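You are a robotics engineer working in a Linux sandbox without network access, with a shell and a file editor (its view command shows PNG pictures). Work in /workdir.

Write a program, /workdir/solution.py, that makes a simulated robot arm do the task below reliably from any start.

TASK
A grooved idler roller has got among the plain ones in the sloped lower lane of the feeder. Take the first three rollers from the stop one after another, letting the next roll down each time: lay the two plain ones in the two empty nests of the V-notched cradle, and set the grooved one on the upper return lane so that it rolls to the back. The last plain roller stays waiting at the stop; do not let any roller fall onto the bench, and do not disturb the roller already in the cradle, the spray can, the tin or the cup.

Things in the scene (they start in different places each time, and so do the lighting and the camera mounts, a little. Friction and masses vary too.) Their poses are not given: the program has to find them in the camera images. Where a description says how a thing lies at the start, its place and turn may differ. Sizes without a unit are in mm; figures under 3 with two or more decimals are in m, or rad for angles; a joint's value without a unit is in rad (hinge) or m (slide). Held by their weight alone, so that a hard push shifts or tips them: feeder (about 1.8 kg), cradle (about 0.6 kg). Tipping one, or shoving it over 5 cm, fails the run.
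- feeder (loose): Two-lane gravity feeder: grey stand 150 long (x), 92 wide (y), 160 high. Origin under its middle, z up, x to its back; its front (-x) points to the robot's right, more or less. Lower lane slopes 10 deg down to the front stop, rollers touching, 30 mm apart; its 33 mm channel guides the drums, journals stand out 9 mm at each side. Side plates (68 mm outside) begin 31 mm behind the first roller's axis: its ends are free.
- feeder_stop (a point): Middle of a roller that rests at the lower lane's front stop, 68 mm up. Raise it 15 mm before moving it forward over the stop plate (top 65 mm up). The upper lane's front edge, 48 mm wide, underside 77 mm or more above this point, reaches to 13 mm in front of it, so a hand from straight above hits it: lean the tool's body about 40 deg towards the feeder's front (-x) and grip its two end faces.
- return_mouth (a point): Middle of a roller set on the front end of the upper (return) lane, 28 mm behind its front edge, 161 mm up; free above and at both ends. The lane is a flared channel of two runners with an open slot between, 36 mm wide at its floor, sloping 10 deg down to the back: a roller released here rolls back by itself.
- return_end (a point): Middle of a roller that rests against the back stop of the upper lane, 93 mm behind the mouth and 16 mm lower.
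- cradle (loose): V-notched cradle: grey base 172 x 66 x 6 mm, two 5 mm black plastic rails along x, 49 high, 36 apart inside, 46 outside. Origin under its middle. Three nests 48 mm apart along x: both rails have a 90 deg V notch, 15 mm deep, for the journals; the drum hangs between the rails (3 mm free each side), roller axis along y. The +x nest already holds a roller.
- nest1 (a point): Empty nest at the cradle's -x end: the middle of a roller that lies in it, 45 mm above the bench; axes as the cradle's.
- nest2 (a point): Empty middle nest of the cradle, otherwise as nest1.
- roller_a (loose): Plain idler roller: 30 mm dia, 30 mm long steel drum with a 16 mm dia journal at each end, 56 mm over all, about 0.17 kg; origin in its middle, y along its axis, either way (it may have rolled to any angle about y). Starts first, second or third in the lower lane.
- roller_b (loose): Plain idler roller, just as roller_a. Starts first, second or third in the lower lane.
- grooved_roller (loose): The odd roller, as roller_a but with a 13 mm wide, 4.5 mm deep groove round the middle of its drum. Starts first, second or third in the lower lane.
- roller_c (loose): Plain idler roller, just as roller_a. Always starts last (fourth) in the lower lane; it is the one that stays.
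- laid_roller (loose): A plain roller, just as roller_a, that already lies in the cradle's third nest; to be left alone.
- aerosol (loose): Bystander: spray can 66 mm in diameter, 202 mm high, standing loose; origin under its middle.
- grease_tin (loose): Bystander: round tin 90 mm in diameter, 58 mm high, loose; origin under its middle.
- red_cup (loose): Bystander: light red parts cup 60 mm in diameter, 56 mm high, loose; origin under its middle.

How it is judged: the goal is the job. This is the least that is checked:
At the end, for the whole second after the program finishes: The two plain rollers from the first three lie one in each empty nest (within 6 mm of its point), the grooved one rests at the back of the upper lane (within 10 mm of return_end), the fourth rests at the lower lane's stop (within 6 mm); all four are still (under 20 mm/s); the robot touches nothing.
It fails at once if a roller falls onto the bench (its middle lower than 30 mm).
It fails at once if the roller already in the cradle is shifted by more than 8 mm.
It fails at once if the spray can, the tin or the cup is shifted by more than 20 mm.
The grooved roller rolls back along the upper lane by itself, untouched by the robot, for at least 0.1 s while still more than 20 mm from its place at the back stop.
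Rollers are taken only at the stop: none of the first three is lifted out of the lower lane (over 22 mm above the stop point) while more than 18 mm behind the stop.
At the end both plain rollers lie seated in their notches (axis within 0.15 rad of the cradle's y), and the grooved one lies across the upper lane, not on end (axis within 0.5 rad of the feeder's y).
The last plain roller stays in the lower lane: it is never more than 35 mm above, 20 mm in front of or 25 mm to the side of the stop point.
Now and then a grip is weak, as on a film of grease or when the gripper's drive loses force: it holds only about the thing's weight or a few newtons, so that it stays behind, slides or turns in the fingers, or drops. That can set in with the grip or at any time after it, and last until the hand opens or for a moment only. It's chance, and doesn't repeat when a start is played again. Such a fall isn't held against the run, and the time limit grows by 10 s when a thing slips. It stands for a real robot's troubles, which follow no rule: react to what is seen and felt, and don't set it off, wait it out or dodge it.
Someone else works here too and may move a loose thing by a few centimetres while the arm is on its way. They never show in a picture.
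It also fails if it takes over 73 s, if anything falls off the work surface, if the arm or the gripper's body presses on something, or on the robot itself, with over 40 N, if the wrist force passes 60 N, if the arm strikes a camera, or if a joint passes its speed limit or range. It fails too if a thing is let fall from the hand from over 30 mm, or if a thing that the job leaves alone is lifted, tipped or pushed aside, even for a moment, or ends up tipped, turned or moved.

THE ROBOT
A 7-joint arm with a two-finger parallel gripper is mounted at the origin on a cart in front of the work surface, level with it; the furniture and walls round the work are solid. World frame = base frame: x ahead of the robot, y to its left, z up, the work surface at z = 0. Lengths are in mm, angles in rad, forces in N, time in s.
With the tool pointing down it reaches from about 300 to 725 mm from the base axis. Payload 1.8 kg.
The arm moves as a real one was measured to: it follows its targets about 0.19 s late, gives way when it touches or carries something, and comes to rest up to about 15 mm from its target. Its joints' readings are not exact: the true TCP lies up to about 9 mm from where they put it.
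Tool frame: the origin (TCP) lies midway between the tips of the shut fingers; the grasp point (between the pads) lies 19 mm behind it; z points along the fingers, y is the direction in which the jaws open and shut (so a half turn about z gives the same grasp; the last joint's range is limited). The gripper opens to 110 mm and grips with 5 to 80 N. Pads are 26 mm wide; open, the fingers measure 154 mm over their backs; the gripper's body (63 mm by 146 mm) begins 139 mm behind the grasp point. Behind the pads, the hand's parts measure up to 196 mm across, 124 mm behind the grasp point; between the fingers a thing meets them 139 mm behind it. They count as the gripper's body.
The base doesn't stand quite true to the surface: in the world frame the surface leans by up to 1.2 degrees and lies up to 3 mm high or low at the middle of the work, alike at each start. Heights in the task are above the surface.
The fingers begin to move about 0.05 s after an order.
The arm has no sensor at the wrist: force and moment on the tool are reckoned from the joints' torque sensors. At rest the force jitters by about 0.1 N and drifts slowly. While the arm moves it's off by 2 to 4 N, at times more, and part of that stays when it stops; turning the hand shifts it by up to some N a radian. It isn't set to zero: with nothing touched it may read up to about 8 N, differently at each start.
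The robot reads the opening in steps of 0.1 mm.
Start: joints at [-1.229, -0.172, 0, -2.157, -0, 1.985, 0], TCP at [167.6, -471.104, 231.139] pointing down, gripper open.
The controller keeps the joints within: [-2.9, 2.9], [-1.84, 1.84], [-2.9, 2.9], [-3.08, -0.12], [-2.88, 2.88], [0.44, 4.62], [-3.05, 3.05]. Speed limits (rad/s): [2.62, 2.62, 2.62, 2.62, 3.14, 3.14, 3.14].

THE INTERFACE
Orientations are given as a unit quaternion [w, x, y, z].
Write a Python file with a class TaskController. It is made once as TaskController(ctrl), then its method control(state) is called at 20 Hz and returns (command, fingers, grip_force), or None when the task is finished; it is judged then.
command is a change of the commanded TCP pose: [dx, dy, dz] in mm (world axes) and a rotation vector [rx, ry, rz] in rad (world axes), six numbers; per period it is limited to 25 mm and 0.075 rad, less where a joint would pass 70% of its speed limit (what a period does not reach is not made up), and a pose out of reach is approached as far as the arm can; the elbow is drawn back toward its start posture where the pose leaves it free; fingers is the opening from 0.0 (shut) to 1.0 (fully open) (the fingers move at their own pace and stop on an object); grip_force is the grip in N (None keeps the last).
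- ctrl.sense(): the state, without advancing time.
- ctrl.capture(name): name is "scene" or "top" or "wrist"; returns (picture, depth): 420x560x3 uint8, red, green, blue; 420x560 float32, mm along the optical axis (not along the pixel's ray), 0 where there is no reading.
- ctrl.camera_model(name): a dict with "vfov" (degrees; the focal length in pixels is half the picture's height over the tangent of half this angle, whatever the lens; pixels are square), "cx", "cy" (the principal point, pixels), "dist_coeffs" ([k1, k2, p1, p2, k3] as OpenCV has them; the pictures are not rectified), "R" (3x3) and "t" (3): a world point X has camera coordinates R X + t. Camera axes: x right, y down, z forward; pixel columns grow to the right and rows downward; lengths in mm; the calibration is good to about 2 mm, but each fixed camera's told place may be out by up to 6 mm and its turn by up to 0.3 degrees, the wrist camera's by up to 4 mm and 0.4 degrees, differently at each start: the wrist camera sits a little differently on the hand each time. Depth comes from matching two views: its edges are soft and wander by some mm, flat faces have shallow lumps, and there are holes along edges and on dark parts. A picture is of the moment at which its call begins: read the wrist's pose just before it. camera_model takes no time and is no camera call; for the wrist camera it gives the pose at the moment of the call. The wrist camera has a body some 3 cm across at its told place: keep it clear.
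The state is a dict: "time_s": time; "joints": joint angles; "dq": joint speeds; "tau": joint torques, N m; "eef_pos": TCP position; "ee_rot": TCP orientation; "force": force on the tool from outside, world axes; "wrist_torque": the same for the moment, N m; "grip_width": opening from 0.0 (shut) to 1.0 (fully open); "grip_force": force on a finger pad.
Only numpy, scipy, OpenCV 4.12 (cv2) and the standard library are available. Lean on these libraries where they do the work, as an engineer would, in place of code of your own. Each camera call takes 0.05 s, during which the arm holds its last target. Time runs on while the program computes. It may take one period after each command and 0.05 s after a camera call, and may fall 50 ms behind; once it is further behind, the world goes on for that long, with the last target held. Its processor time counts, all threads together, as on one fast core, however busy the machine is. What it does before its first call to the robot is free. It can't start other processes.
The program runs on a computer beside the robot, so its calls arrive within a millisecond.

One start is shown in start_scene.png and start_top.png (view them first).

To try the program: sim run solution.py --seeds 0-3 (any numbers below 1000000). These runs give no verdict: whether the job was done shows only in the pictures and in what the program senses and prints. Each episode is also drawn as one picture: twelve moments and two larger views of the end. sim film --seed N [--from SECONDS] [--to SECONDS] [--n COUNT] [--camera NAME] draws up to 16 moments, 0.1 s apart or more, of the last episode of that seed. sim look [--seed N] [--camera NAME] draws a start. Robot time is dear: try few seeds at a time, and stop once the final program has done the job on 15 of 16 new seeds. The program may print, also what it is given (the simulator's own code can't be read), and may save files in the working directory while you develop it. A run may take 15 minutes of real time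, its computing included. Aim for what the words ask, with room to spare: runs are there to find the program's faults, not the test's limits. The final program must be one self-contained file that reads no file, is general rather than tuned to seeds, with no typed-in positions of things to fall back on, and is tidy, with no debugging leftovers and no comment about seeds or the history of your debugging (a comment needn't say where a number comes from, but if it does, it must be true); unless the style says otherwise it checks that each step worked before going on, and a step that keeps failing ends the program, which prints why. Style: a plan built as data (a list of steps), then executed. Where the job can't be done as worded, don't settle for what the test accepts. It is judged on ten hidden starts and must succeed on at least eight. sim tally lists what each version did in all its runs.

View /workdir/start_scene.png

View /workdir/start_top.png

```bash
cd /workdir; ls -la; sim --help; sim run --help; sim look --help; sim film --help; nproc; python3 -c "import scipy,numpy;print(scipy.__version__,numpy.__version__)"; python3 -c "import matplotlib"
```

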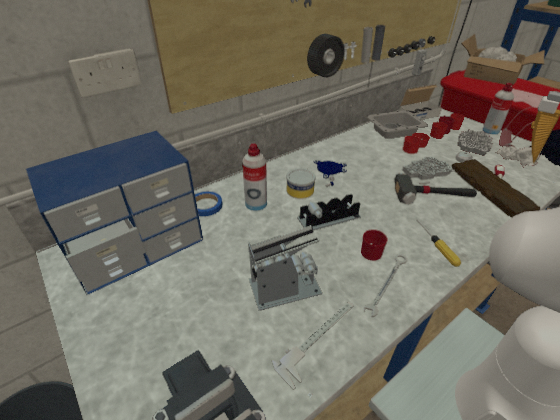

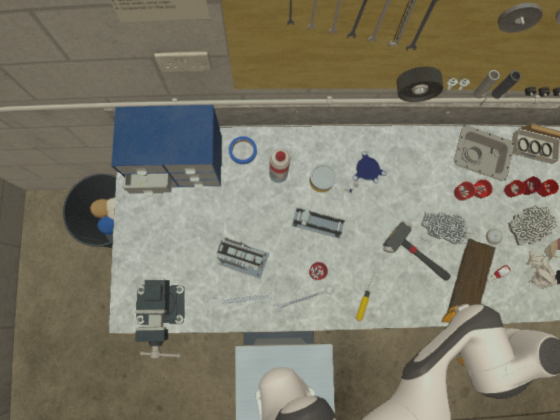

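```text
total 692
drwxr-xr-x  3 agent agent   4096 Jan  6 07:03 .
drwxr-xr-x 23 root  root    4096 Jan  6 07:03 ..
drwxr-xr-x  2 agent agent   4096 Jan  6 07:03 pics
-rw-r--r--  1 agent agent 364540 Jan  1  1970 start_scene.png
-rw-r--r--  1 agent agent 331259 Jan  1  1970 start_top.png
usage: sim [-h] {run,look,film,tally} ...

positional arguments:
  {run,look,film,tally}

options:
  -h, --help            show this help message and exit
usage: sim run [-h] [--seeds SEEDS] [--film] program

positional arguments:
  program

options:
  -h, --help     show this help message and exit
  --seeds SEEDS
  --film
usage: sim look [-h] [--seed SEED] [--camera CAMERA]

options:
  -h, --help       show this help message and exit
  --seed SEED
  --camera CAMERA
usage: sim film [-h] [--seed SEED] [--from START] [--to STOP] [--n N]
                [--camera CAMERA]

options:
  -h, --help       show this help message and exit
  --seed SEED
  --from START
  --to STOP
  --n N
  --camera CAMERA
4
1.16.1 2.3.5
Traceback (most recent call last):
  File "<string>", line 1, in <module>
    import matplotlib
ModuleNotFoundError: No module named 'matplotlib'
```

```bash
cd /workdir; mkdir -p dev data; cat > dev/cap.py <<'E'
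import numpy as np, pickle, time
class TaskController:
    def __init__(s, ctrl):
        s.c=ctrl
    def control(s, st):
        d={'st':st}
        for n in ['scene','top','wrist']:
            m=s.c.camera_model(n); p,z=s.c.capture(n); d[n]=(p,z,m)
            print(n,m)
        print(st)
        pickle.dump(d,open('/workdir/data/start_%d.pkl'%int(time.time()*1000),'wb'))
        return None
E
sim run dev/cap.py --seeds 0-5; ls data pics
```

```text
seed 0: ran (1.45 s)
  peaks (forces smoothed over 0.04 s; joint_speed as a share of its limit): {'wrist_N': 0.07, 'joint_speed': 0.0}
  printed:
    scene {'vfov': 62.93462386088458, 'cx': 277.6022099996681, 'cy': 208.92718731522234, 'dist_coeffs': array([-0.02960224,  0.        ,  0.        ,  0.        ,  0.        ]), 'R': array([[-0.64490758, -0.76390274, -0.02338412],
           [-0.47115367,  0.42147958, -0.77483494],
           [ 0.60175446, -0.48867941, -0.63173095]]), 't': array([370.1911108 , 329.31219961, 593.95931642])}
    top {'vfov': 52.87144669161194, 'cx': 273.60810524344583, 'cy': 218.9033907848175, 'dist_coeffs': array([-0.08700611,  0.        ,  0.        ,  0.        ,  0.        ]), 'R': array([[-0.00418763, -0.9999685 , -0.00674198],
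           [-0.97806655,  0.00549977, -0.20822   ],
           [ 0.20825052,  0.00572216, -0.97805878]]), 't': array([  60.86738456,  582.11015258, 1307.43309748])}
    wrist {'vfov': 59.483996344064344, 'cx': 279.3484172245288, 'cy': 205.39667118559592, 'dist_coeffs': array([-0.01607276,  0.        ,  0.        ,  0.        ,  0.        ]), 'R': array([[-9.42274882e-01, -3.34840330e-01, -1.60023967e-05],
           [-3.26923941e-01,  9.19987023e-01,  2.16205026e-01],
           [-7.23794403e-02,  2.03729797e-01, -9.76347984e-01]]), 't': array([ -6.08587273, 460.65047196, 566.60703086])}
    {'time_s': 0.0, 'joints': array([-1.22900796e+00, -1.72509535e-01,  1.77904219e-04, -2.15578189e+00,
           -2.13024180e-07,  1.98526018e+00,  1.94422862e-05]), 'dq': array([-2.67625071e-03,  2.41485189e-06, -1.92679382e-03,  1.38856911e-04,
            1.09074085e-03,  3.42789502e-03, -6.19566929e-04]), 'tau': array([ -1.42618756, -28.57101727,  -1.54875707,  27.44194975,
             0.38970221,   3.43204101,   0.11509042]), 'eef_pos': array([ 167.86420621, -471.60725598,  231.99011715]), 'ee_rot': array([ 5.85522276e-04,  8.17104076e-01, -5.76489324e-01,  8.03285118e-04]), 'force': array([ 2.10255577,  2.43826406, -3.98184525]), 'wrist_torque': array([ 0.38800155, -0.15513216,  0.10864869]), 'grip_force': 0.0, 'grip_width': 0.9995294117647058}
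seed 1: ran (1.45 s)
  peaks (forces smoothed over 0.04 s; joint_speed as a share of its limit): {'wrist_N': 0.07, 'joint_speed': 0.0}
  printed:
    scene {'vfov': 62.93462386088458, 'cx': 277.6022099996681, 'cy': 208.92718731522234, 'dist_coeffs': array([-0.02960224,  0.        ,  0.        ,  0.        ,  0.        ]), 'R': array([[-0.60331123, -0.79747642, -0.00685065],
           [-0.49930901,  0.38441025, -0.77647877],
           [ 0.62185696, -0.46503777, -0.63010618]]), 't': array([397.11872555, 350.6039921 , 582.09047011])}
    top {'vfov': 52.87144669161194, 'cx': 273.60810524344583, 'cy': 218.9033907848175, 'dist_coeffs': array([-0.08700611,  0.        ,  0.        ,  0.        ,  0.        ]), 'R': array([[-0.01897481, -0.99980934, -0.00460954],
           [-0.98269323,  0.01949927, -0.1842113 ],
           [ 0.18426606,  0.00103439, -0.98287586]]), 't': array([  51.59083999,  548.27634967, 1317.11592614])}
    wrist {'vfov': 59.483996344064344, 'cx': 279.3484172245288, 'cy': 205.39667118559592, 'dist_coeffs': array([-0.01607276,  0.        ,  0.        ,  0.        ,  0.        ]), 'R': array([[-9.42274882e-01, -3.34840330e-01, -1.60023967e-05],
           [-3.26923941e-01,  9.19987023e-01,  2.16205026e-01],
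           [-7.23794403e-02,  2.03729797e-01, -9.76347984e-01]]), 't': array([ -6.08662613, 460.64882527, 566.61317244])}
    {'time_s': 0.0, 'joints': array([-1.22899556e+00, -1.72498168e-01,  1.60607084e-04, -2.15579423e+00,
            3.29068085e-06,  1.98529299e+00, -5.07321871e-06]), 'dq': array([-0.0023046 ,  0.00094628,  0.00292212,  0.00233753,  0.00140977,
            0.00149873,  0.00010857]), 'tau': array([ 7.28287893e-01, -2.74605859e+01,  6.24522295e-01,  2.48528449e+01,
            8.54472181e-01,  2.34149056e+00, -1.94172379e-02]), 'eef_pos': array([ 167.8649163 , -471.61231828,  231.98149046]), 'ee_rot': array([ 5.85630829e-04,  8.17109396e-01, -5.76481776e-01,  8.08773355e-04]), 'force': array([-0.07972894, -3.46727708, -1.05760677]), 'wrist_torque': array([-2.66768236e-03, -5.20114266e-05, -2.09645450e-02]), 'grip_force': 0.0, 'grip_width': 0.9995294117647058}
seed 2: ran (1.45 s)
  peaks (forces smoothed over 0.04 s; joint_speed as a share of its limit): {'wrist_N': 0.07, 'joint_speed': 0.0}
  printed:
    scene {'vfov': 62.93462386088458, 'cx': 277.6022099996681, 'cy': 208.92718731522234, 'dist_coeffs': array([-0.02960224,  0.        ,  0.        ,  0.        ,  0.        ]), 'R': array([[-0.61597153, -0.78776737, -0.00127925],
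           [-0.49995829,  0.39218159, -0.77216275],
           [ 0.60878632, -0.4749907 , -0.63542352]]), 't': array([362.25986499, 345.88035682, 598.22466373])}
    top {'vfov': 52.87144669161194, 'cx': 273.60810524344583, 'cy': 218.9033907848175, 'dist_coeffs': array([-0.08700611,  0.        ,  0.        ,  0.        ,  0.        ]), 'R': array([[-0.02466065, -0.99957255, -0.01570244],
           [-0.97884771,  0.02733447, -0.20275599],
           [ 0.20309854,  0.01037021, -0.97910339]]), 't': array([  61.12649423,  565.55307374, 1337.01735889])}
    wrist {'vfov': 59.483996344064344, 'cx': 279.3484172245288, 'cy': 205.39667118559592, 'dist_coeffs': array([-0.01607276,  0.        ,  0.        ,  0.        ,  0.        ]), 'R': array([[-9.42274882e-01, -3.34840330e-01, -1.60023967e-05],
           [-3.26923941e-01,  9.19987023e-01,  2.16205026e-01],
           [-7.23794403e-02,  2.03729797e-01, -9.76347984e-01]]), 't': array([ -6.08850553, 460.63967506, 566.61885021])}
    {'time_s': 0.0, 'joints': array([-1.22897886e+00, -1.72497743e-01,  1.68584215e-04, -2.15578304e+00,
           -1.02035239e-05,  1.98530294e+00,  3.19266205e-06]), 'dq': array([ 0.00144959,  0.00196031,  0.00170114, -0.00171399,  0.00109603,
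            0.00020193, -0.00067706]), 'tau': array([ 2.04568178e-01, -2.83750688e+01,  1.29242703e-01,  2.66370276e+01,
            5.29374515e-01,  2.87633029e+00,  2.11789504e-02]), 'eef_pos': array([ 167.87551101, -471.61724389,  231.98745939]), 'ee_rot': array([ 5.97196266e-04,  8.17115645e-01, -5.76472900e-01,  8.13289888e-04]), 'force': array([-0.1715327 , -0.38165638, -3.72124404]), 'wrist_torque': array([ 0.08672808, -0.28165469,  0.02308947]), 'grip_force': 0.0, 'grip_width': 0.9995294117647058}
seed 3: ran (1.45 s)
  peaks (forces smoothed over 0.04 s; joint_speed as a share of its limit): {'wrist_N': 0.07, 'joint_speed': 0.0}
  printed:
    scene {'vfov': 62.93462386088458, 'cx': 277.6022099996681, 'cy': 208.92718731522234, 'dist_coeffs': array([-0.02960224,  0.        ,  0.        ,  0.        ,  0.        ]), 'R': array([[-0.59341969, -0.80471191,  0.0170825 ],
           [-0.5177737 ,  0.36540133, -0.77355819],
           [ 0.61624951, -0.46788953, -0.633495  ]]), 't': array([371.98394134, 362.99456884, 595.91223082])}
    top {'vfov': 52.87144669161194, 'cx': 273.60810524344583, 'cy': 218.9033907848175, 'dist_coeffs': array([-0.08700611,  0.        ,  0.        ,  0.        ,  0.        ]), 'R': array([[ 0.01891161, -0.99979654, -0.00701611],
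           [-0.98139402, -0.01722155, -0.19123076],
           [ 0.19107102,  0.01050205, -0.98152003]]), 't': array([  35.69332266,  565.19942856, 1335.8615198 ])}
    wrist {'vfov': 59.483996344064344, 'cx': 279.3484172245288, 'cy': 205.39667118559592, 'dist_coeffs': array([-0.01607276,  0.        ,  0.        ,  0.        ,  0.        ]), 'R': array([[-9.42274882e-01, -3.34840330e-01, -1.60023967e-05],
           [-3.26923941e-01,  9.19987023e-01,  2.16205026e-01],
           [-7.23794403e-02,  2.03729797e-01, -9.76347984e-01]]), 't': array([ -6.08667447, 460.64674147, 566.61004149])}
    {'time_s': 0.0, 'joints': array([-1.22899089e+00, -1.72499975e-01,  1.56196137e-04, -2.15578445e+00,
            1.99838503e-05,  1.98528646e+00,  7.10369195e-06]), 'dq': array([ 0.00012295,  0.00246191, -0.0003235 , -0.00112225, -0.00013529,
           -0.00197683, -0.00100849]), 'tau': array([ -0.8046979 , -25.59278492,  -0.95001591,  24.16138357,
             0.608405  ,   2.42712529,   0.06946371]), 'eef_pos': array([ 167.8702925 , -471.61261083,  231.98644676]), 'ee_rot': array([ 5.80527378e-04,  8.17104043e-01, -5.76489360e-01,  8.15465252e-04]), 'force': array([1.49832145, 0.75231998, 1.62113933]), 'wrist_torque': array([-0.01818144, -0.11003985,  0.06009471]), 'grip_force': 0.0, 'grip_width': 0.9995294117647058}
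seed 4: ran (1.45 s)
  peaks (forces smoothed over 0.04 s; joint_speed as a share of its limit): {'wrist_N': 0.07, 'joint_speed': 0.0}
  printed:
    scene {'vfov': 62.93462386088458, 'cx': 277.6022099996681, 'cy': 208.92718731522234, 'dist_coeffs': array([-0.02960224,  0.        ,  0.        ,  0.        ,  0.        ]), 'R': array([[-0.62279333, -0.7823659 ,  0.00566286],
           [-0.50503095,  0.39647495, -0.76664943],
           [ 0.59755519, -0.48032407, -0.64204095]]), 't': array([383.29186943, 351.29549317, 616.87872001])}
    top {'vfov': 52.87144669161194, 'cx': 273.60810524344583, 'cy': 218.9033907848175, 'dist_coeffs': array([-0.08700611,  0.        ,  0.        ,  0.        ,  0.        ]), 'R': array([[-7.06070124e-02, -9.97395102e-01, -1.47533430e-02],
           [-9.74927074e-01,  7.21303049e-02, -2.10509904e-01],
           [ 2.11025710e-01, -4.80041821e-04, -9.77480393e-01]]), 't': array([  80.29927005,  581.72898294, 1297.88801496])}
    wrist {'vfov': 59.483996344064344, 'cx': 279.3484172245288, 'cy': 205.39667118559592, 'dist_coeffs': array([-0.01607276,  0.        ,  0.        ,  0.        ,  0.        ]), 'R': array([[-9.42274882e-01, -3.34840330e-01, -1.60023967e-05],
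           [-3.26923941e-01,  9.19987023e-01,  2.16205026e-01],
           [-7.23794403e-02,  2.03729797e-01, -9.76347984e-01]]), 't': array([ -6.08632168, 460.65145069, 566.61415399])}
    {'time_s': 0.0, 'joints': array([-1.22899263e+00, -1.72497646e-01,  1.65081809e-04, -2.15577451e+00,
            5.87794854e-06,  1.98528561e+00, -1.98115960e-05]), 'dq': array([-8.69551226e-04, -7.36269242e-05, -9.88736708e-04,  7.38257821e-04,
            8.39459537e-04, -9.39537410e-04, -1.01508356e-03]), 'tau': array([  2.21888462, -26.94617217,   2.04974299,  25.54774181,
             1.77405435,   2.78025509,   0.20701351]), 'eef_pos': array([ 167.87093336, -471.61632263,  231.98991534]), 'ee_rot': array([ 5.88387212e-04,  8.17115453e-01, -5.76473180e-01,  8.14062605e-04]), 'force': array([-4.58900509, -1.07366876, -0.99157233]), 'wrist_torque': array([-0.19037315,  0.64848998,  0.21977957]), 'grip_force': 0.0, 'grip_width': 0.9995294117647058}
seed 5: ran (1.64 s, 0.19 s of it while the program computed)
  peaks (forces smoothed over 0.04 s; joint_speed as a share of its limit): {'wrist_N': 0.07, 'joint_speed': 0.0}
  printed:
    scene {'vfov': 62.93462386088458, 'cx': 277.6022099996681, 'cy': 208.92718731522234, 'dist_coeffs': array([-0.02960224,  0.        ,  0.        ,  0.        ,  0.        ]), 'R': array([[-0.60824232, -0.79368419, -0.01032885],
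           [-0.47146837,  0.37171856, -0.79971426],
           [ 0.63855999, -0.48155033, -0.60029194]]), 't': array([398.76275987, 360.9252421 , 581.30991232])}
    top {'vfov': 52.87144669161194, 'cx': 273.60810524344583, 'cy': 218.9033907848175, 'dist_coeffs': array([-0.08700611,  0.        ,  0.        ,  0.        ,  0.        ]), 'R': array([[-0.03648907, -0.99926957, -0.01135263],
           [-0.97558594,  0.03808152, -0.21629115],
           [ 0.21656549,  0.0031832 , -0.9762629 ]]), 't': array([  64.15319518,  572.41770806, 1330.95040476])}
    wrist {'vfov': 59.483996344064344, 'cx': 279.3484172245288, 'cy': 205.39667118559592, 'dist_coeffs': array([-0.01607276,  0.        ,  0.        ,  0.        ,  0.        ]), 'R': array([[-9.42274882e-01, -3.34840330e-01, -1.60023967e-05],
           [-3.26923941e-01,  9.19987023e-01,  2.16205026e-01],
           [-7.23794403e-02,  2.03729797e-01, -9.76347984e-01]]), 't': array([ -6.08803793, 460.64038694, 566.61474968])}
    {'time_s': 0.0, 'joints': array([-1.22898996e+00, -1.72510797e-01,  1.61856752e-04, -2.15580337e+00,
            8.23410249e-06,  1.98527002e+00, -2.35681987e-05]), 'dq': array([-1.38130734e-03, -1.19789481e-03,  9.50910259e-04,  9.92375479e-05,
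            9.84979256e-04, -3.63588115e-03, -2.48862641e-03]), 'tau': array([  0.88545675, -26.38587069,   0.69433297,  24.0168881 ,
             1.10105566,   1.57294428,  -0.29616329]), 'eef_pos': array([ 167.86587702, -471.60070906,  231.98144989]), 'ee_rot': array([ 5.78262193e-04,  8.17116131e-01, -5.76472246e-01,  8.02057543e-04]), 'force': array([-0.10881475, -2.62528224, -0.75441404]), 'wrist_torque': array([-0.92300271,  0.12733467, -0.30052805]), 'grip_force': 0.0, 'grip_width': 0.9995294117647058}
6 run
data:
start_1799219054860.pkl
start_1799219055297.pkl
start_1799219055382.pkl
start_1799219055777.pkl
start_1799219062321.pkl
start_1799219062783.pkl

pics:
```

```bash
cd /workdir; cat > dev/v1.py <<'E'
import numpy as np, pickle, glob, cv2
from scipy.spatial.transform import Rotation as Ro
def cloud(z,m):
    f=210/np.tan(np.radians(m['vfov'])/2)
    K=np.array([[f,0,m['cx']],[0,f,m['cy']],[0,0,1]])
    u,v=np.meshgrid(np.arange(560.),np.arange(420.))
    r=cv2.undistortPoints(np.stack([u,v],-1).reshape(-1,1,2),K,m['dist_coeffs']).reshape(420,560,2)
    P=np.dstack([r*z[...,None],z])
    return (P-m['t'])@m['R']
if __name__=='__main__':
  rows=[]
  for fn in sorted(glob.glob('data/start_*')):
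    d=pickle.load(open(fn,'rb'))
    p,z,m=d['top']; P=cloud(z,m)
    h=cv2.applyColorMap(np.clip((P[...,2]+15)*1.3,0,255).astype(np.uint8),cv2.COLORMAP_TURBO); h[z==0]=0
    c=lambda a:cv2.resize(a[140:320,170:400],None,fx=2,fy=2,interpolation=cv2.INTER_NEAREST)
    p2,z2,m2=d['scene']; P2=cloud(z2,m2)
    h2=cv2.applyColorMap(np.clip((P2[...,2]+15)*1.3,0,255).astype(np.uint8),cv2.COLORMAP_TURBO); h2[z2==0]=0
    c2=lambda a:cv2.resize(a[150:330,190:420],None,fx=2,fy=2,interpolation=cv2.INTER_NEAREST)
    rows.append(np.hstack([c(p[...,::-1]),c(h),c2(p2[...,::-1]),c2(h2)]))
  cv2.imwrite('pics/a.png',np.vstack(rows[:3]));cv2.imwrite('pics/b.png',np.vstack(rows[3:]))
  st=d['st'];m=d['wrist'][2]
  R=Ro.from_quat(st['ee_rot'],scalar_first=True).as_matrix()
  print(R, R.T@(-m['R'].T@m['t']-st['eef_pos']), R.T@m['R'].T)
  for n in ['top','scene']: print(-d[n][2]['R'].T@d[n][2]['t'])
  cv2.imwrite('pics/w.png',d['wrist'][0][...,::-1])
E
python3 dev/v1.py
```

View /workdir/pics/a.png

View /workdir/pics/b.png

View /workdir/pics/w.png

```text
[[ 3.35356020e-01 -9.42091246e-01  6.51987374e-04]
 [-9.42089330e-01 -3.35356653e-01 -1.90013108e-03]
 [ 2.00874516e-03  2.29900488e-05 -9.99997982e-01]] [  72.10032301    6.40234318 -221.48288401] [[-5.48083964e-04 -9.75911569e-01 -2.18165783e-01]
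 [ 9.99999849e-01 -5.26614917e-04 -1.56552005e-04]
 [ 3.78915574e-05 -2.18165836e-01  9.75911710e-01]]
[ 298.92528704   38.75285022 1392.30448218]
[ 47.50763716 456.89632429 663.21136084]
```

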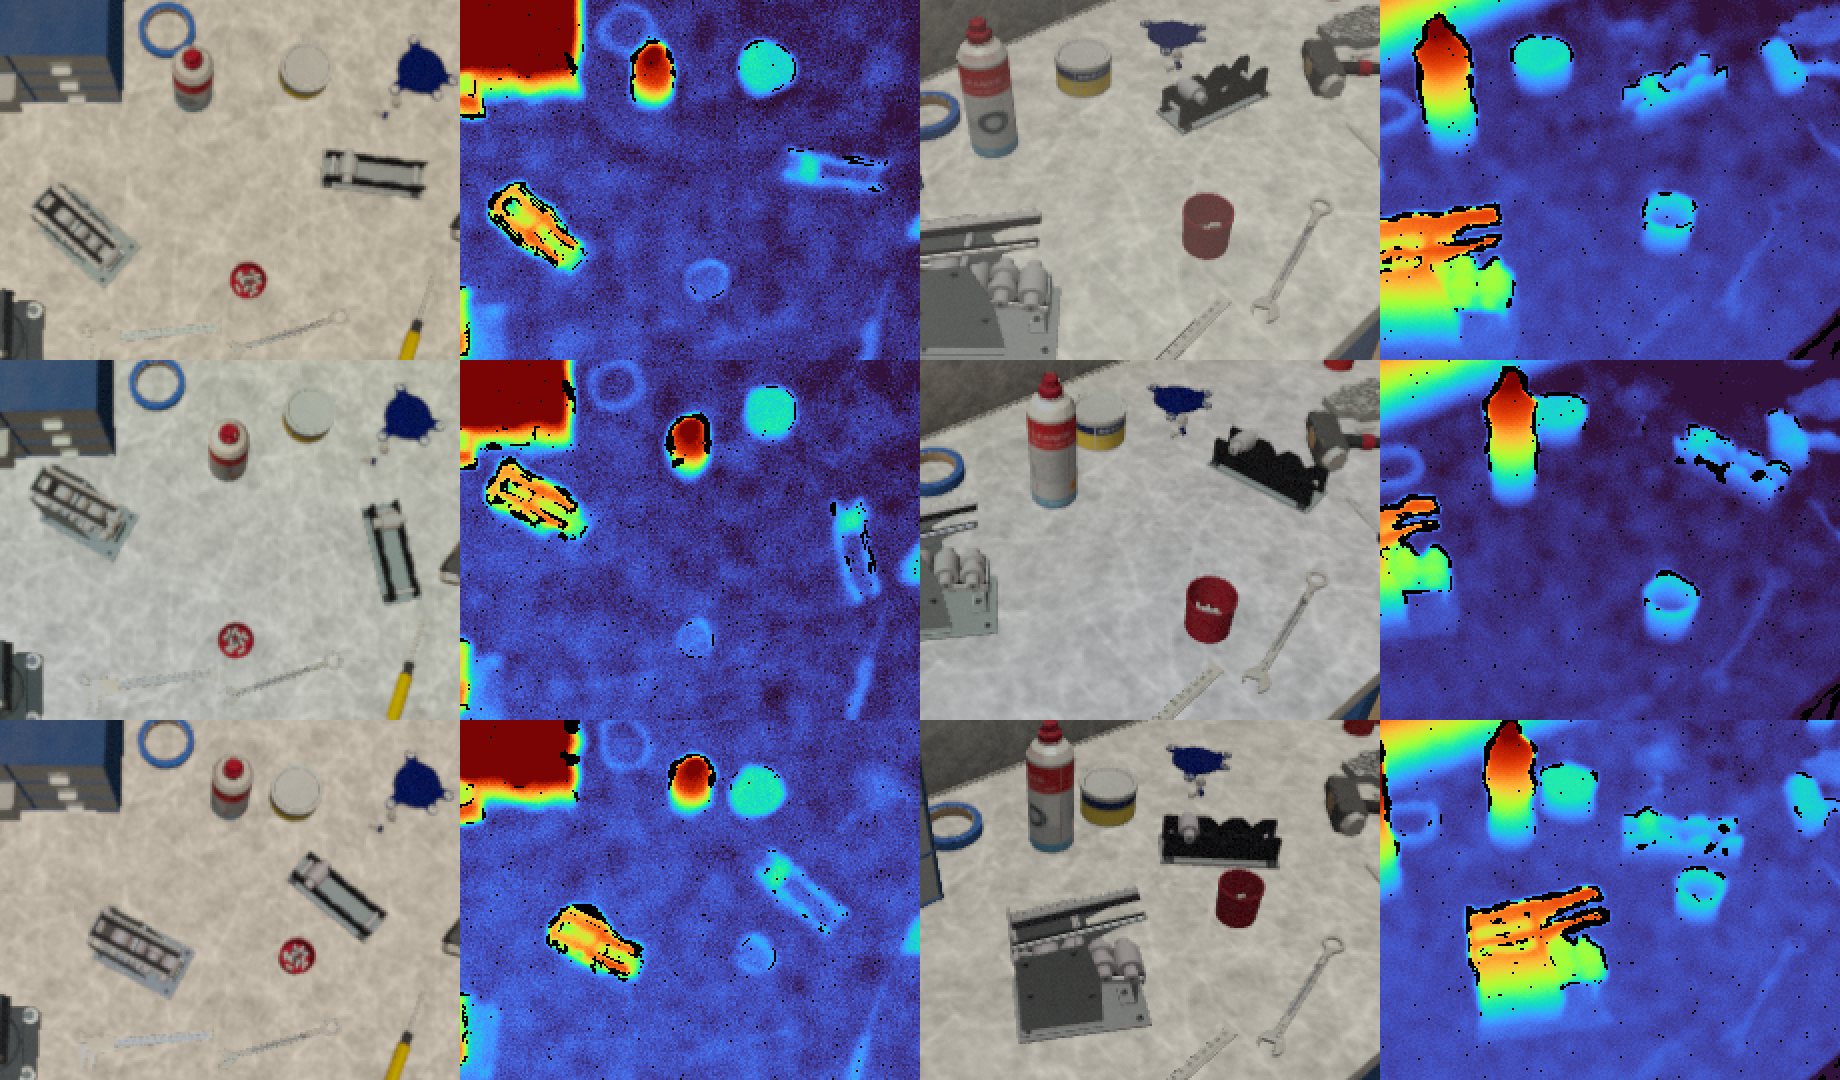

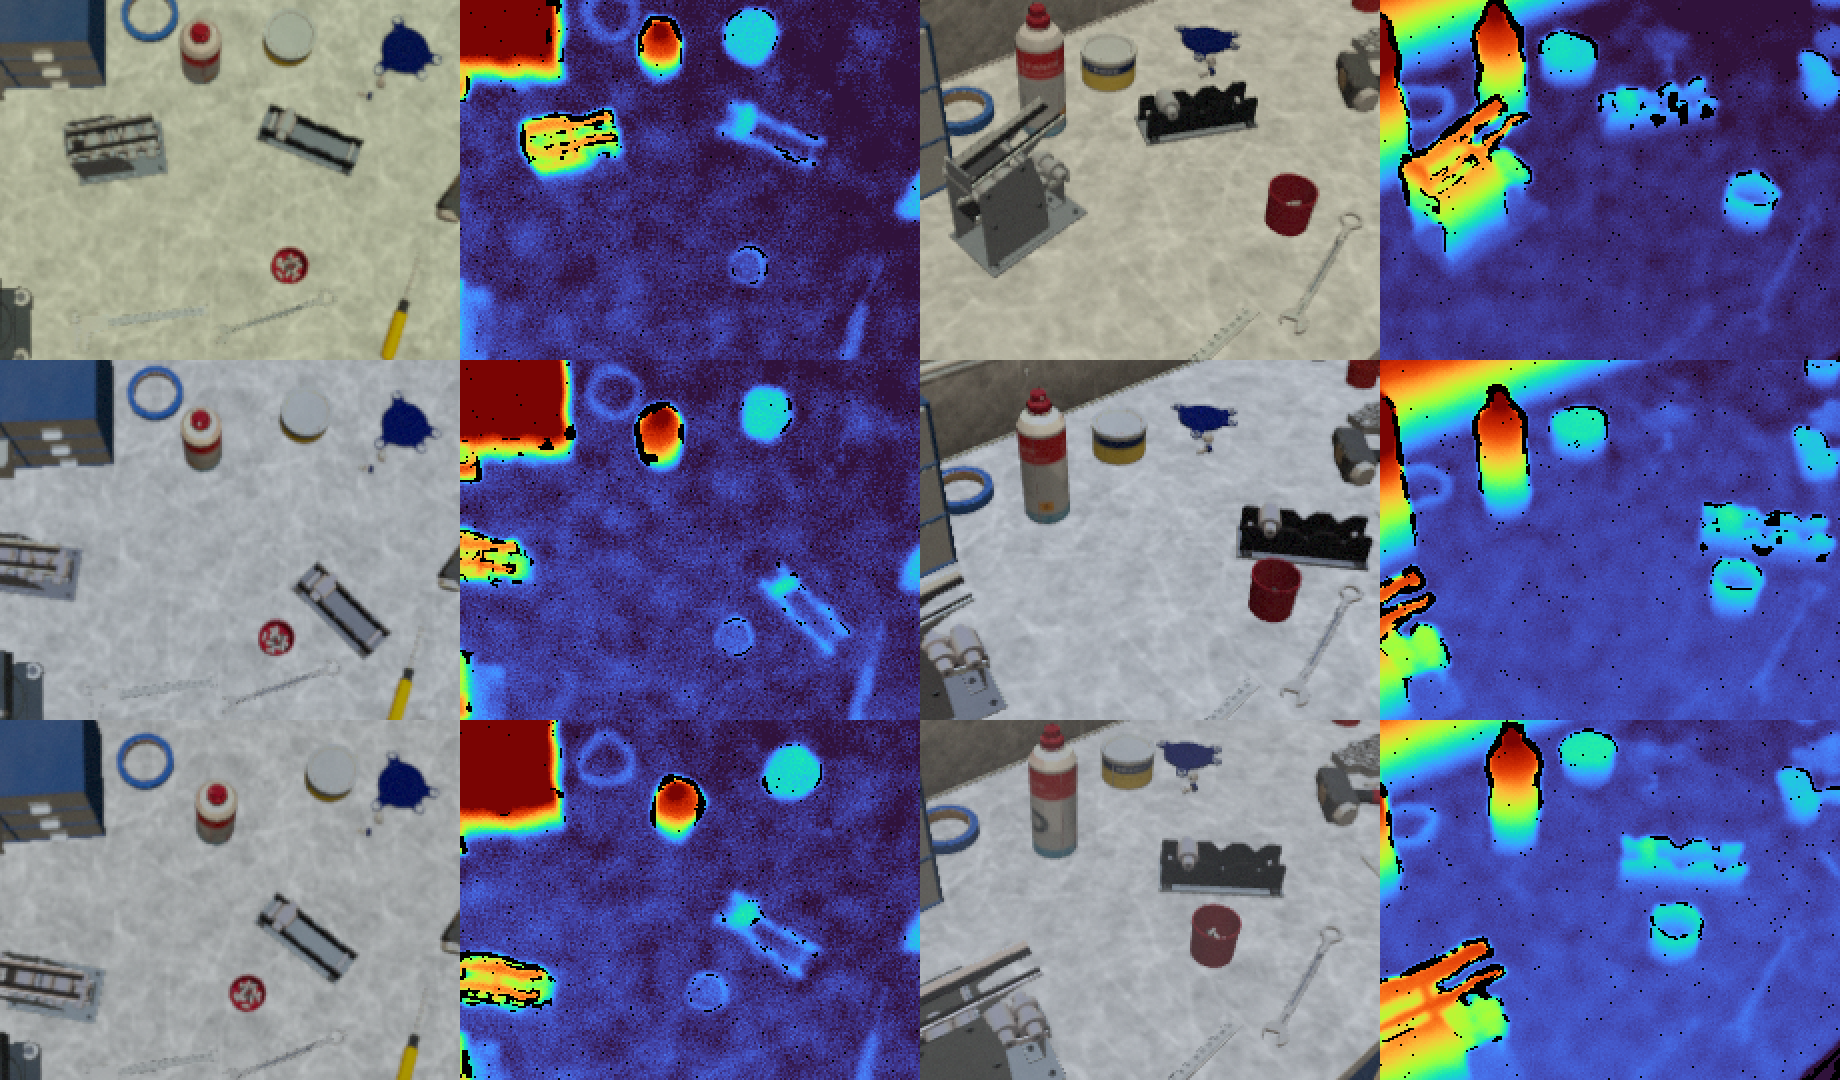

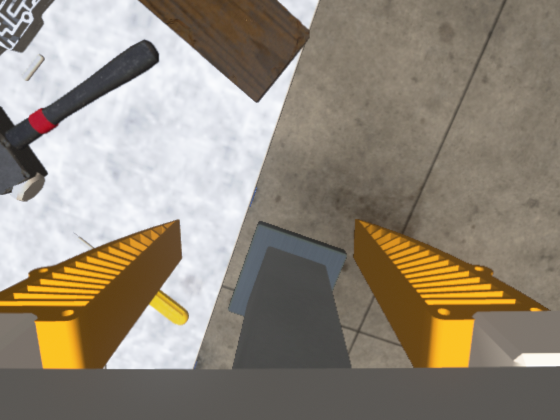

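```bash
cd /workdir; cat > dev/v2.py <<'E'
import sys; sys.path.insert(0,'dev')
from v1 import *
for fn in sorted(glob.glob('data/start_*')):
    d=pickle.load(open(fn,'rb'))
    p,z,m=d['top']; P=cloud(z,m)
    print(fn,m['t'])
    ok=(z>0)&(P[...,0]>280)&(P[...,0]<800)&(abs(P[...,1])<500)
    Q=P[ok&(abs(P[...,2])<20)]
    for i in range(4):
        A=np.c_[Q[:,:2],np.ones(len(Q))]; c=np.linalg.lstsq(A,Q[:,2],rcond=None)[0]; r=Q[:,2]-A@c; Q=Q[abs(r)<2.5*r.std()]
    print(' plane',c,r.std())
    H=P[...,2]-P[...,0]*c[0]-P[...,1]*c[1]-c[2]
    mk=cv2.morphologyEx((ok&(H>14)).astype(np.uint8),cv2.MORPH_CLOSE,np.ones((3,3)))
    n,l,s,_=cv2.connectedComponentsWithStats(mk)
    for i in range(1,n):
        if s[i,4]>150:
            q=P[(l==i)&ok&(H>14)]; r=cv2.minAreaRect(q[:,:2].astype(np.float32))
            print('  ',np.round(r[0]),np.round(r[1]),round(r[2]),np.percentile(H[(l==i)&ok],[50,95]).round())
p,z,m=d['wrist']
print(z[::20,::40].round())
cv2.imwrite('pics/w.png',np.hstack([p[...,::-1],cv2.applyColorMap(np.clip(z/2,0,255).astype(np.uint8),cv2.COLORMAP_TURBO)]))
E
python3 dev/v2.py
```

View /workdir/pics/w.png

```text
data/start_1799219054860.pkl [  60.86738456  582.11015258 1307.43309748]
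 plane [-0.00702412  0.00934491 -1.0535377 ] 4.0476873030764215
   [723. 350.] [300. 153.] 90 [242. 250.]
   [737. 103.] [121. 125.] 90 [123. 190.]
   [ 750. -113.] [100. 104.] 1 [52. 60.]
   [ 571. -224.] [177.  65.] 82 [25. 54.]
   [476. 274.] [196.  94.] 51 [ 95. 137.]
   [ 489. -437.] [176. 134.] 71 [33. 50.]
   [396. -13.] [68. 52.] 39 [16. 25.]
   [332. 409.] [168. 106.] 89 [ 95. 135.]
data/start_1799219055297.pkl [  61.12649423  565.55307374 1337.01735889]
 plane [-0.00680728  0.00972375 -0.21536118] 4.090162356221644
   [664. 334.] [331. 271.] 90 [220. 250.]
   [ 755. -138.] [98. 89.] 90 [52. 60.]
   [706.   7.] [ 84. 126.] 89 [135. 197.]
   [ 513. -269.] [179.  68.] 3 [26. 59.]
   [ 495. -438.] [170. 134.] 72 [36. 50.]
   [375.   6.] [63. 60.] 88 [16. 26.]
   [334. 408.] [149. 105.] 89 [102. 134.]
data/start_1799219055382.pkl [  35.69332266  565.19942856 1335.8615198 ]
 plane [-8.18348535e-03  4.61944676e-03  5.48673766e+00] 3.903367738948432
   [719. 349.] [162. 302.] 0 [242. 250.]
   [739.   5.] [117.  87.] 1 [124. 188.]
   [ 726. -102.] [ 94. 103.] 50 [49. 56.]
   [ 551. -173.] [170.  74.] 48 [26. 54.]
   [ 485. -441.] [167. 128.] 71 [34. 47.]
   [455. 165.] [177. 107.] 52 [100. 135.]
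   [ 444. -101.] [66. 60.] 38 [18. 29.]
   [327. 402.] [164.  94.] 89 [ 84. 133.]
data/start_1799219055777.pkl [  51.59083999  548.27634967 1317.11592614]
 plane [-6.22435361e-03  9.79553006e-03 -6.55499117e+00] 3.830000951609845
   [721. 355.] [157. 289.] 0 [244. 251.]
   [ 757. -105.] [101.  87.] 82 [51. 57.]
   [741.  55.] [ 90. 103.] 75 [131. 193.]
   [ 598. -135.] [180.  73.] 66 [26. 53.]
   [587. 204.] [122. 175.] 9 [ 95. 134.]
   [ 478. -439.] [181. 121.] 68 [34. 50.]
   [381. -88.] [52. 66.] 89 [17. 28.]
   [327. 417.] [161.  93.] 90 [ 93. 134.]
data/start_1799219062321.pkl [  64.15319518  572.41770806 1330.95040476]
 plane [-0.00703338  0.00816982 -2.72976015] 4.068372958184633
   [723. 348.] [154. 303.] 0 [242. 249.]
   [ 757. -139.] [93. 85.] 89 [50. 57.]
   [761.  70.] [182. 115.] 39 [135. 190.]
   [533. 365.] [193. 103.] 82 [ 94. 134.]
   [ 486. -441.] [169. 133.] 70 [32. 49.]
   [ 423. -181.] [169.  67.] 41 [25. 53.]
   [383. -65.] [67. 51.] 24 [15. 25.]
   [325. 405.] [151. 114.] 73 [ 92. 133.]
data/start_1799219062783.pkl [  80.29927005  581.72898294 1297.88801496]
 plane [-0.00666695  0.00942502 -2.31616086] 3.9685150708277073
   [720. 351.] [298. 159.] 90 [242. 249.]
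   [ 758. -187.] [108.  82.] 90 [52. 58.]
   [721.  17.] [ 97. 116.] 57 [138. 189.]
   [ 479. -442.] [173. 134.] 69 [31. 45.]
   [ 493. -117.] [171.  75.] 49 [25. 55.]
   [442. 323.] [183.  97.] 77 [101. 135.]
   [405. -16.] [63. 64.] 2 [16. 26.]
   [327. 412.] [ 94. 167.] 0 [ 91. 131.]
[[ 409.  405.  419.  417.  394.  393.  391.  410.    0.    0. 1206. 1206.
  1192. 1196.]
 [ 417.  421.  423.  425.    0.  396.  396.    0. 1222. 1219. 1218. 1209.
  1217. 1205.]
 [ 414.  430.  429.  428.  427.  401.  399.  401. 1235. 1234. 1229. 1226.
  1230. 1217.]
 [ 437.  430.  434.  409.  429.  430.  405.  402. 1250. 1248. 1244. 1241.
  1240. 1235.]
 [ 441.  439.  438.  417.  437.  435.  410.  433. 1263. 1261. 1260. 1257.
  1260. 1248.]
 [ 447.  444.  418.  442.  441.  440.  440.  438. 1284. 1279. 1272. 1269.
     0. 1262.]
 [ 431.  418.  449.  448.  446.  445.  443.    0. 1296. 1295. 1286. 1285.
  1279. 1283.]
 [ 417.  456.  454.  452.  450.  451.  448. 1309. 1309. 1305. 1298. 1294.
  1295. 1292.]
 [ 417.  458.  459.  459.  457.  456.  454. 1328. 1323. 1312. 1321. 1318.
  1315. 1306.]
 [ 421.  446.  464.  465.  462.  461.  462. 1339. 1336. 1341. 1335. 1332.
  1331. 1323.]
 [ 473.  473.  470.    0.  469.  467.  464. 1359. 1361. 1360. 1350. 1345.
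  1344. 1341.]
 [ 481.  479.  478.  475.  468.  471.  474. 1375. 1375.    0. 1368. 1362.
  1357. 1350.]
 [ 484.  486.  468.    0.  191.  479. 1319. 1285. 1379.  217.  192. 1382.
  1376. 1374.]
 [ 494.  491.  164.  164.  193.  486. 1419. 1200. 1301.  216.  161.  158.
  1386. 1392.]
 [ 498.  141.  142.  143.  193.  490. 1332. 1037. 1142. 1420.  142.  141.
   141. 1402.]
 [ 127.  125.  123.  143.  476.  496. 1348.  928. 1008. 1435.  142.  125.
   123.  122.]
 [ 107.  111.  115.  143.  506.  504. 1456.  831.  903. 1454.  143.  111.
   108.  107.]
 [  99.  112.  115.  146.  512.  516. 1039.  759.  808. 1471.    0.  112.
   106.   97.]
 [  97.  113.  115.  521.  519. 1489.  811.  687.  734. 1495. 1498.  114.
   108.   92.]
 [  68.   68.   68.   68.   69.   69.   68.   68.   69.   68.   67.   68.
    68.   68.]
 [  64.   63.   62.   63.   63.   62.   63.   64.   63.   63.   63.   63.
    63.   62.]]
```

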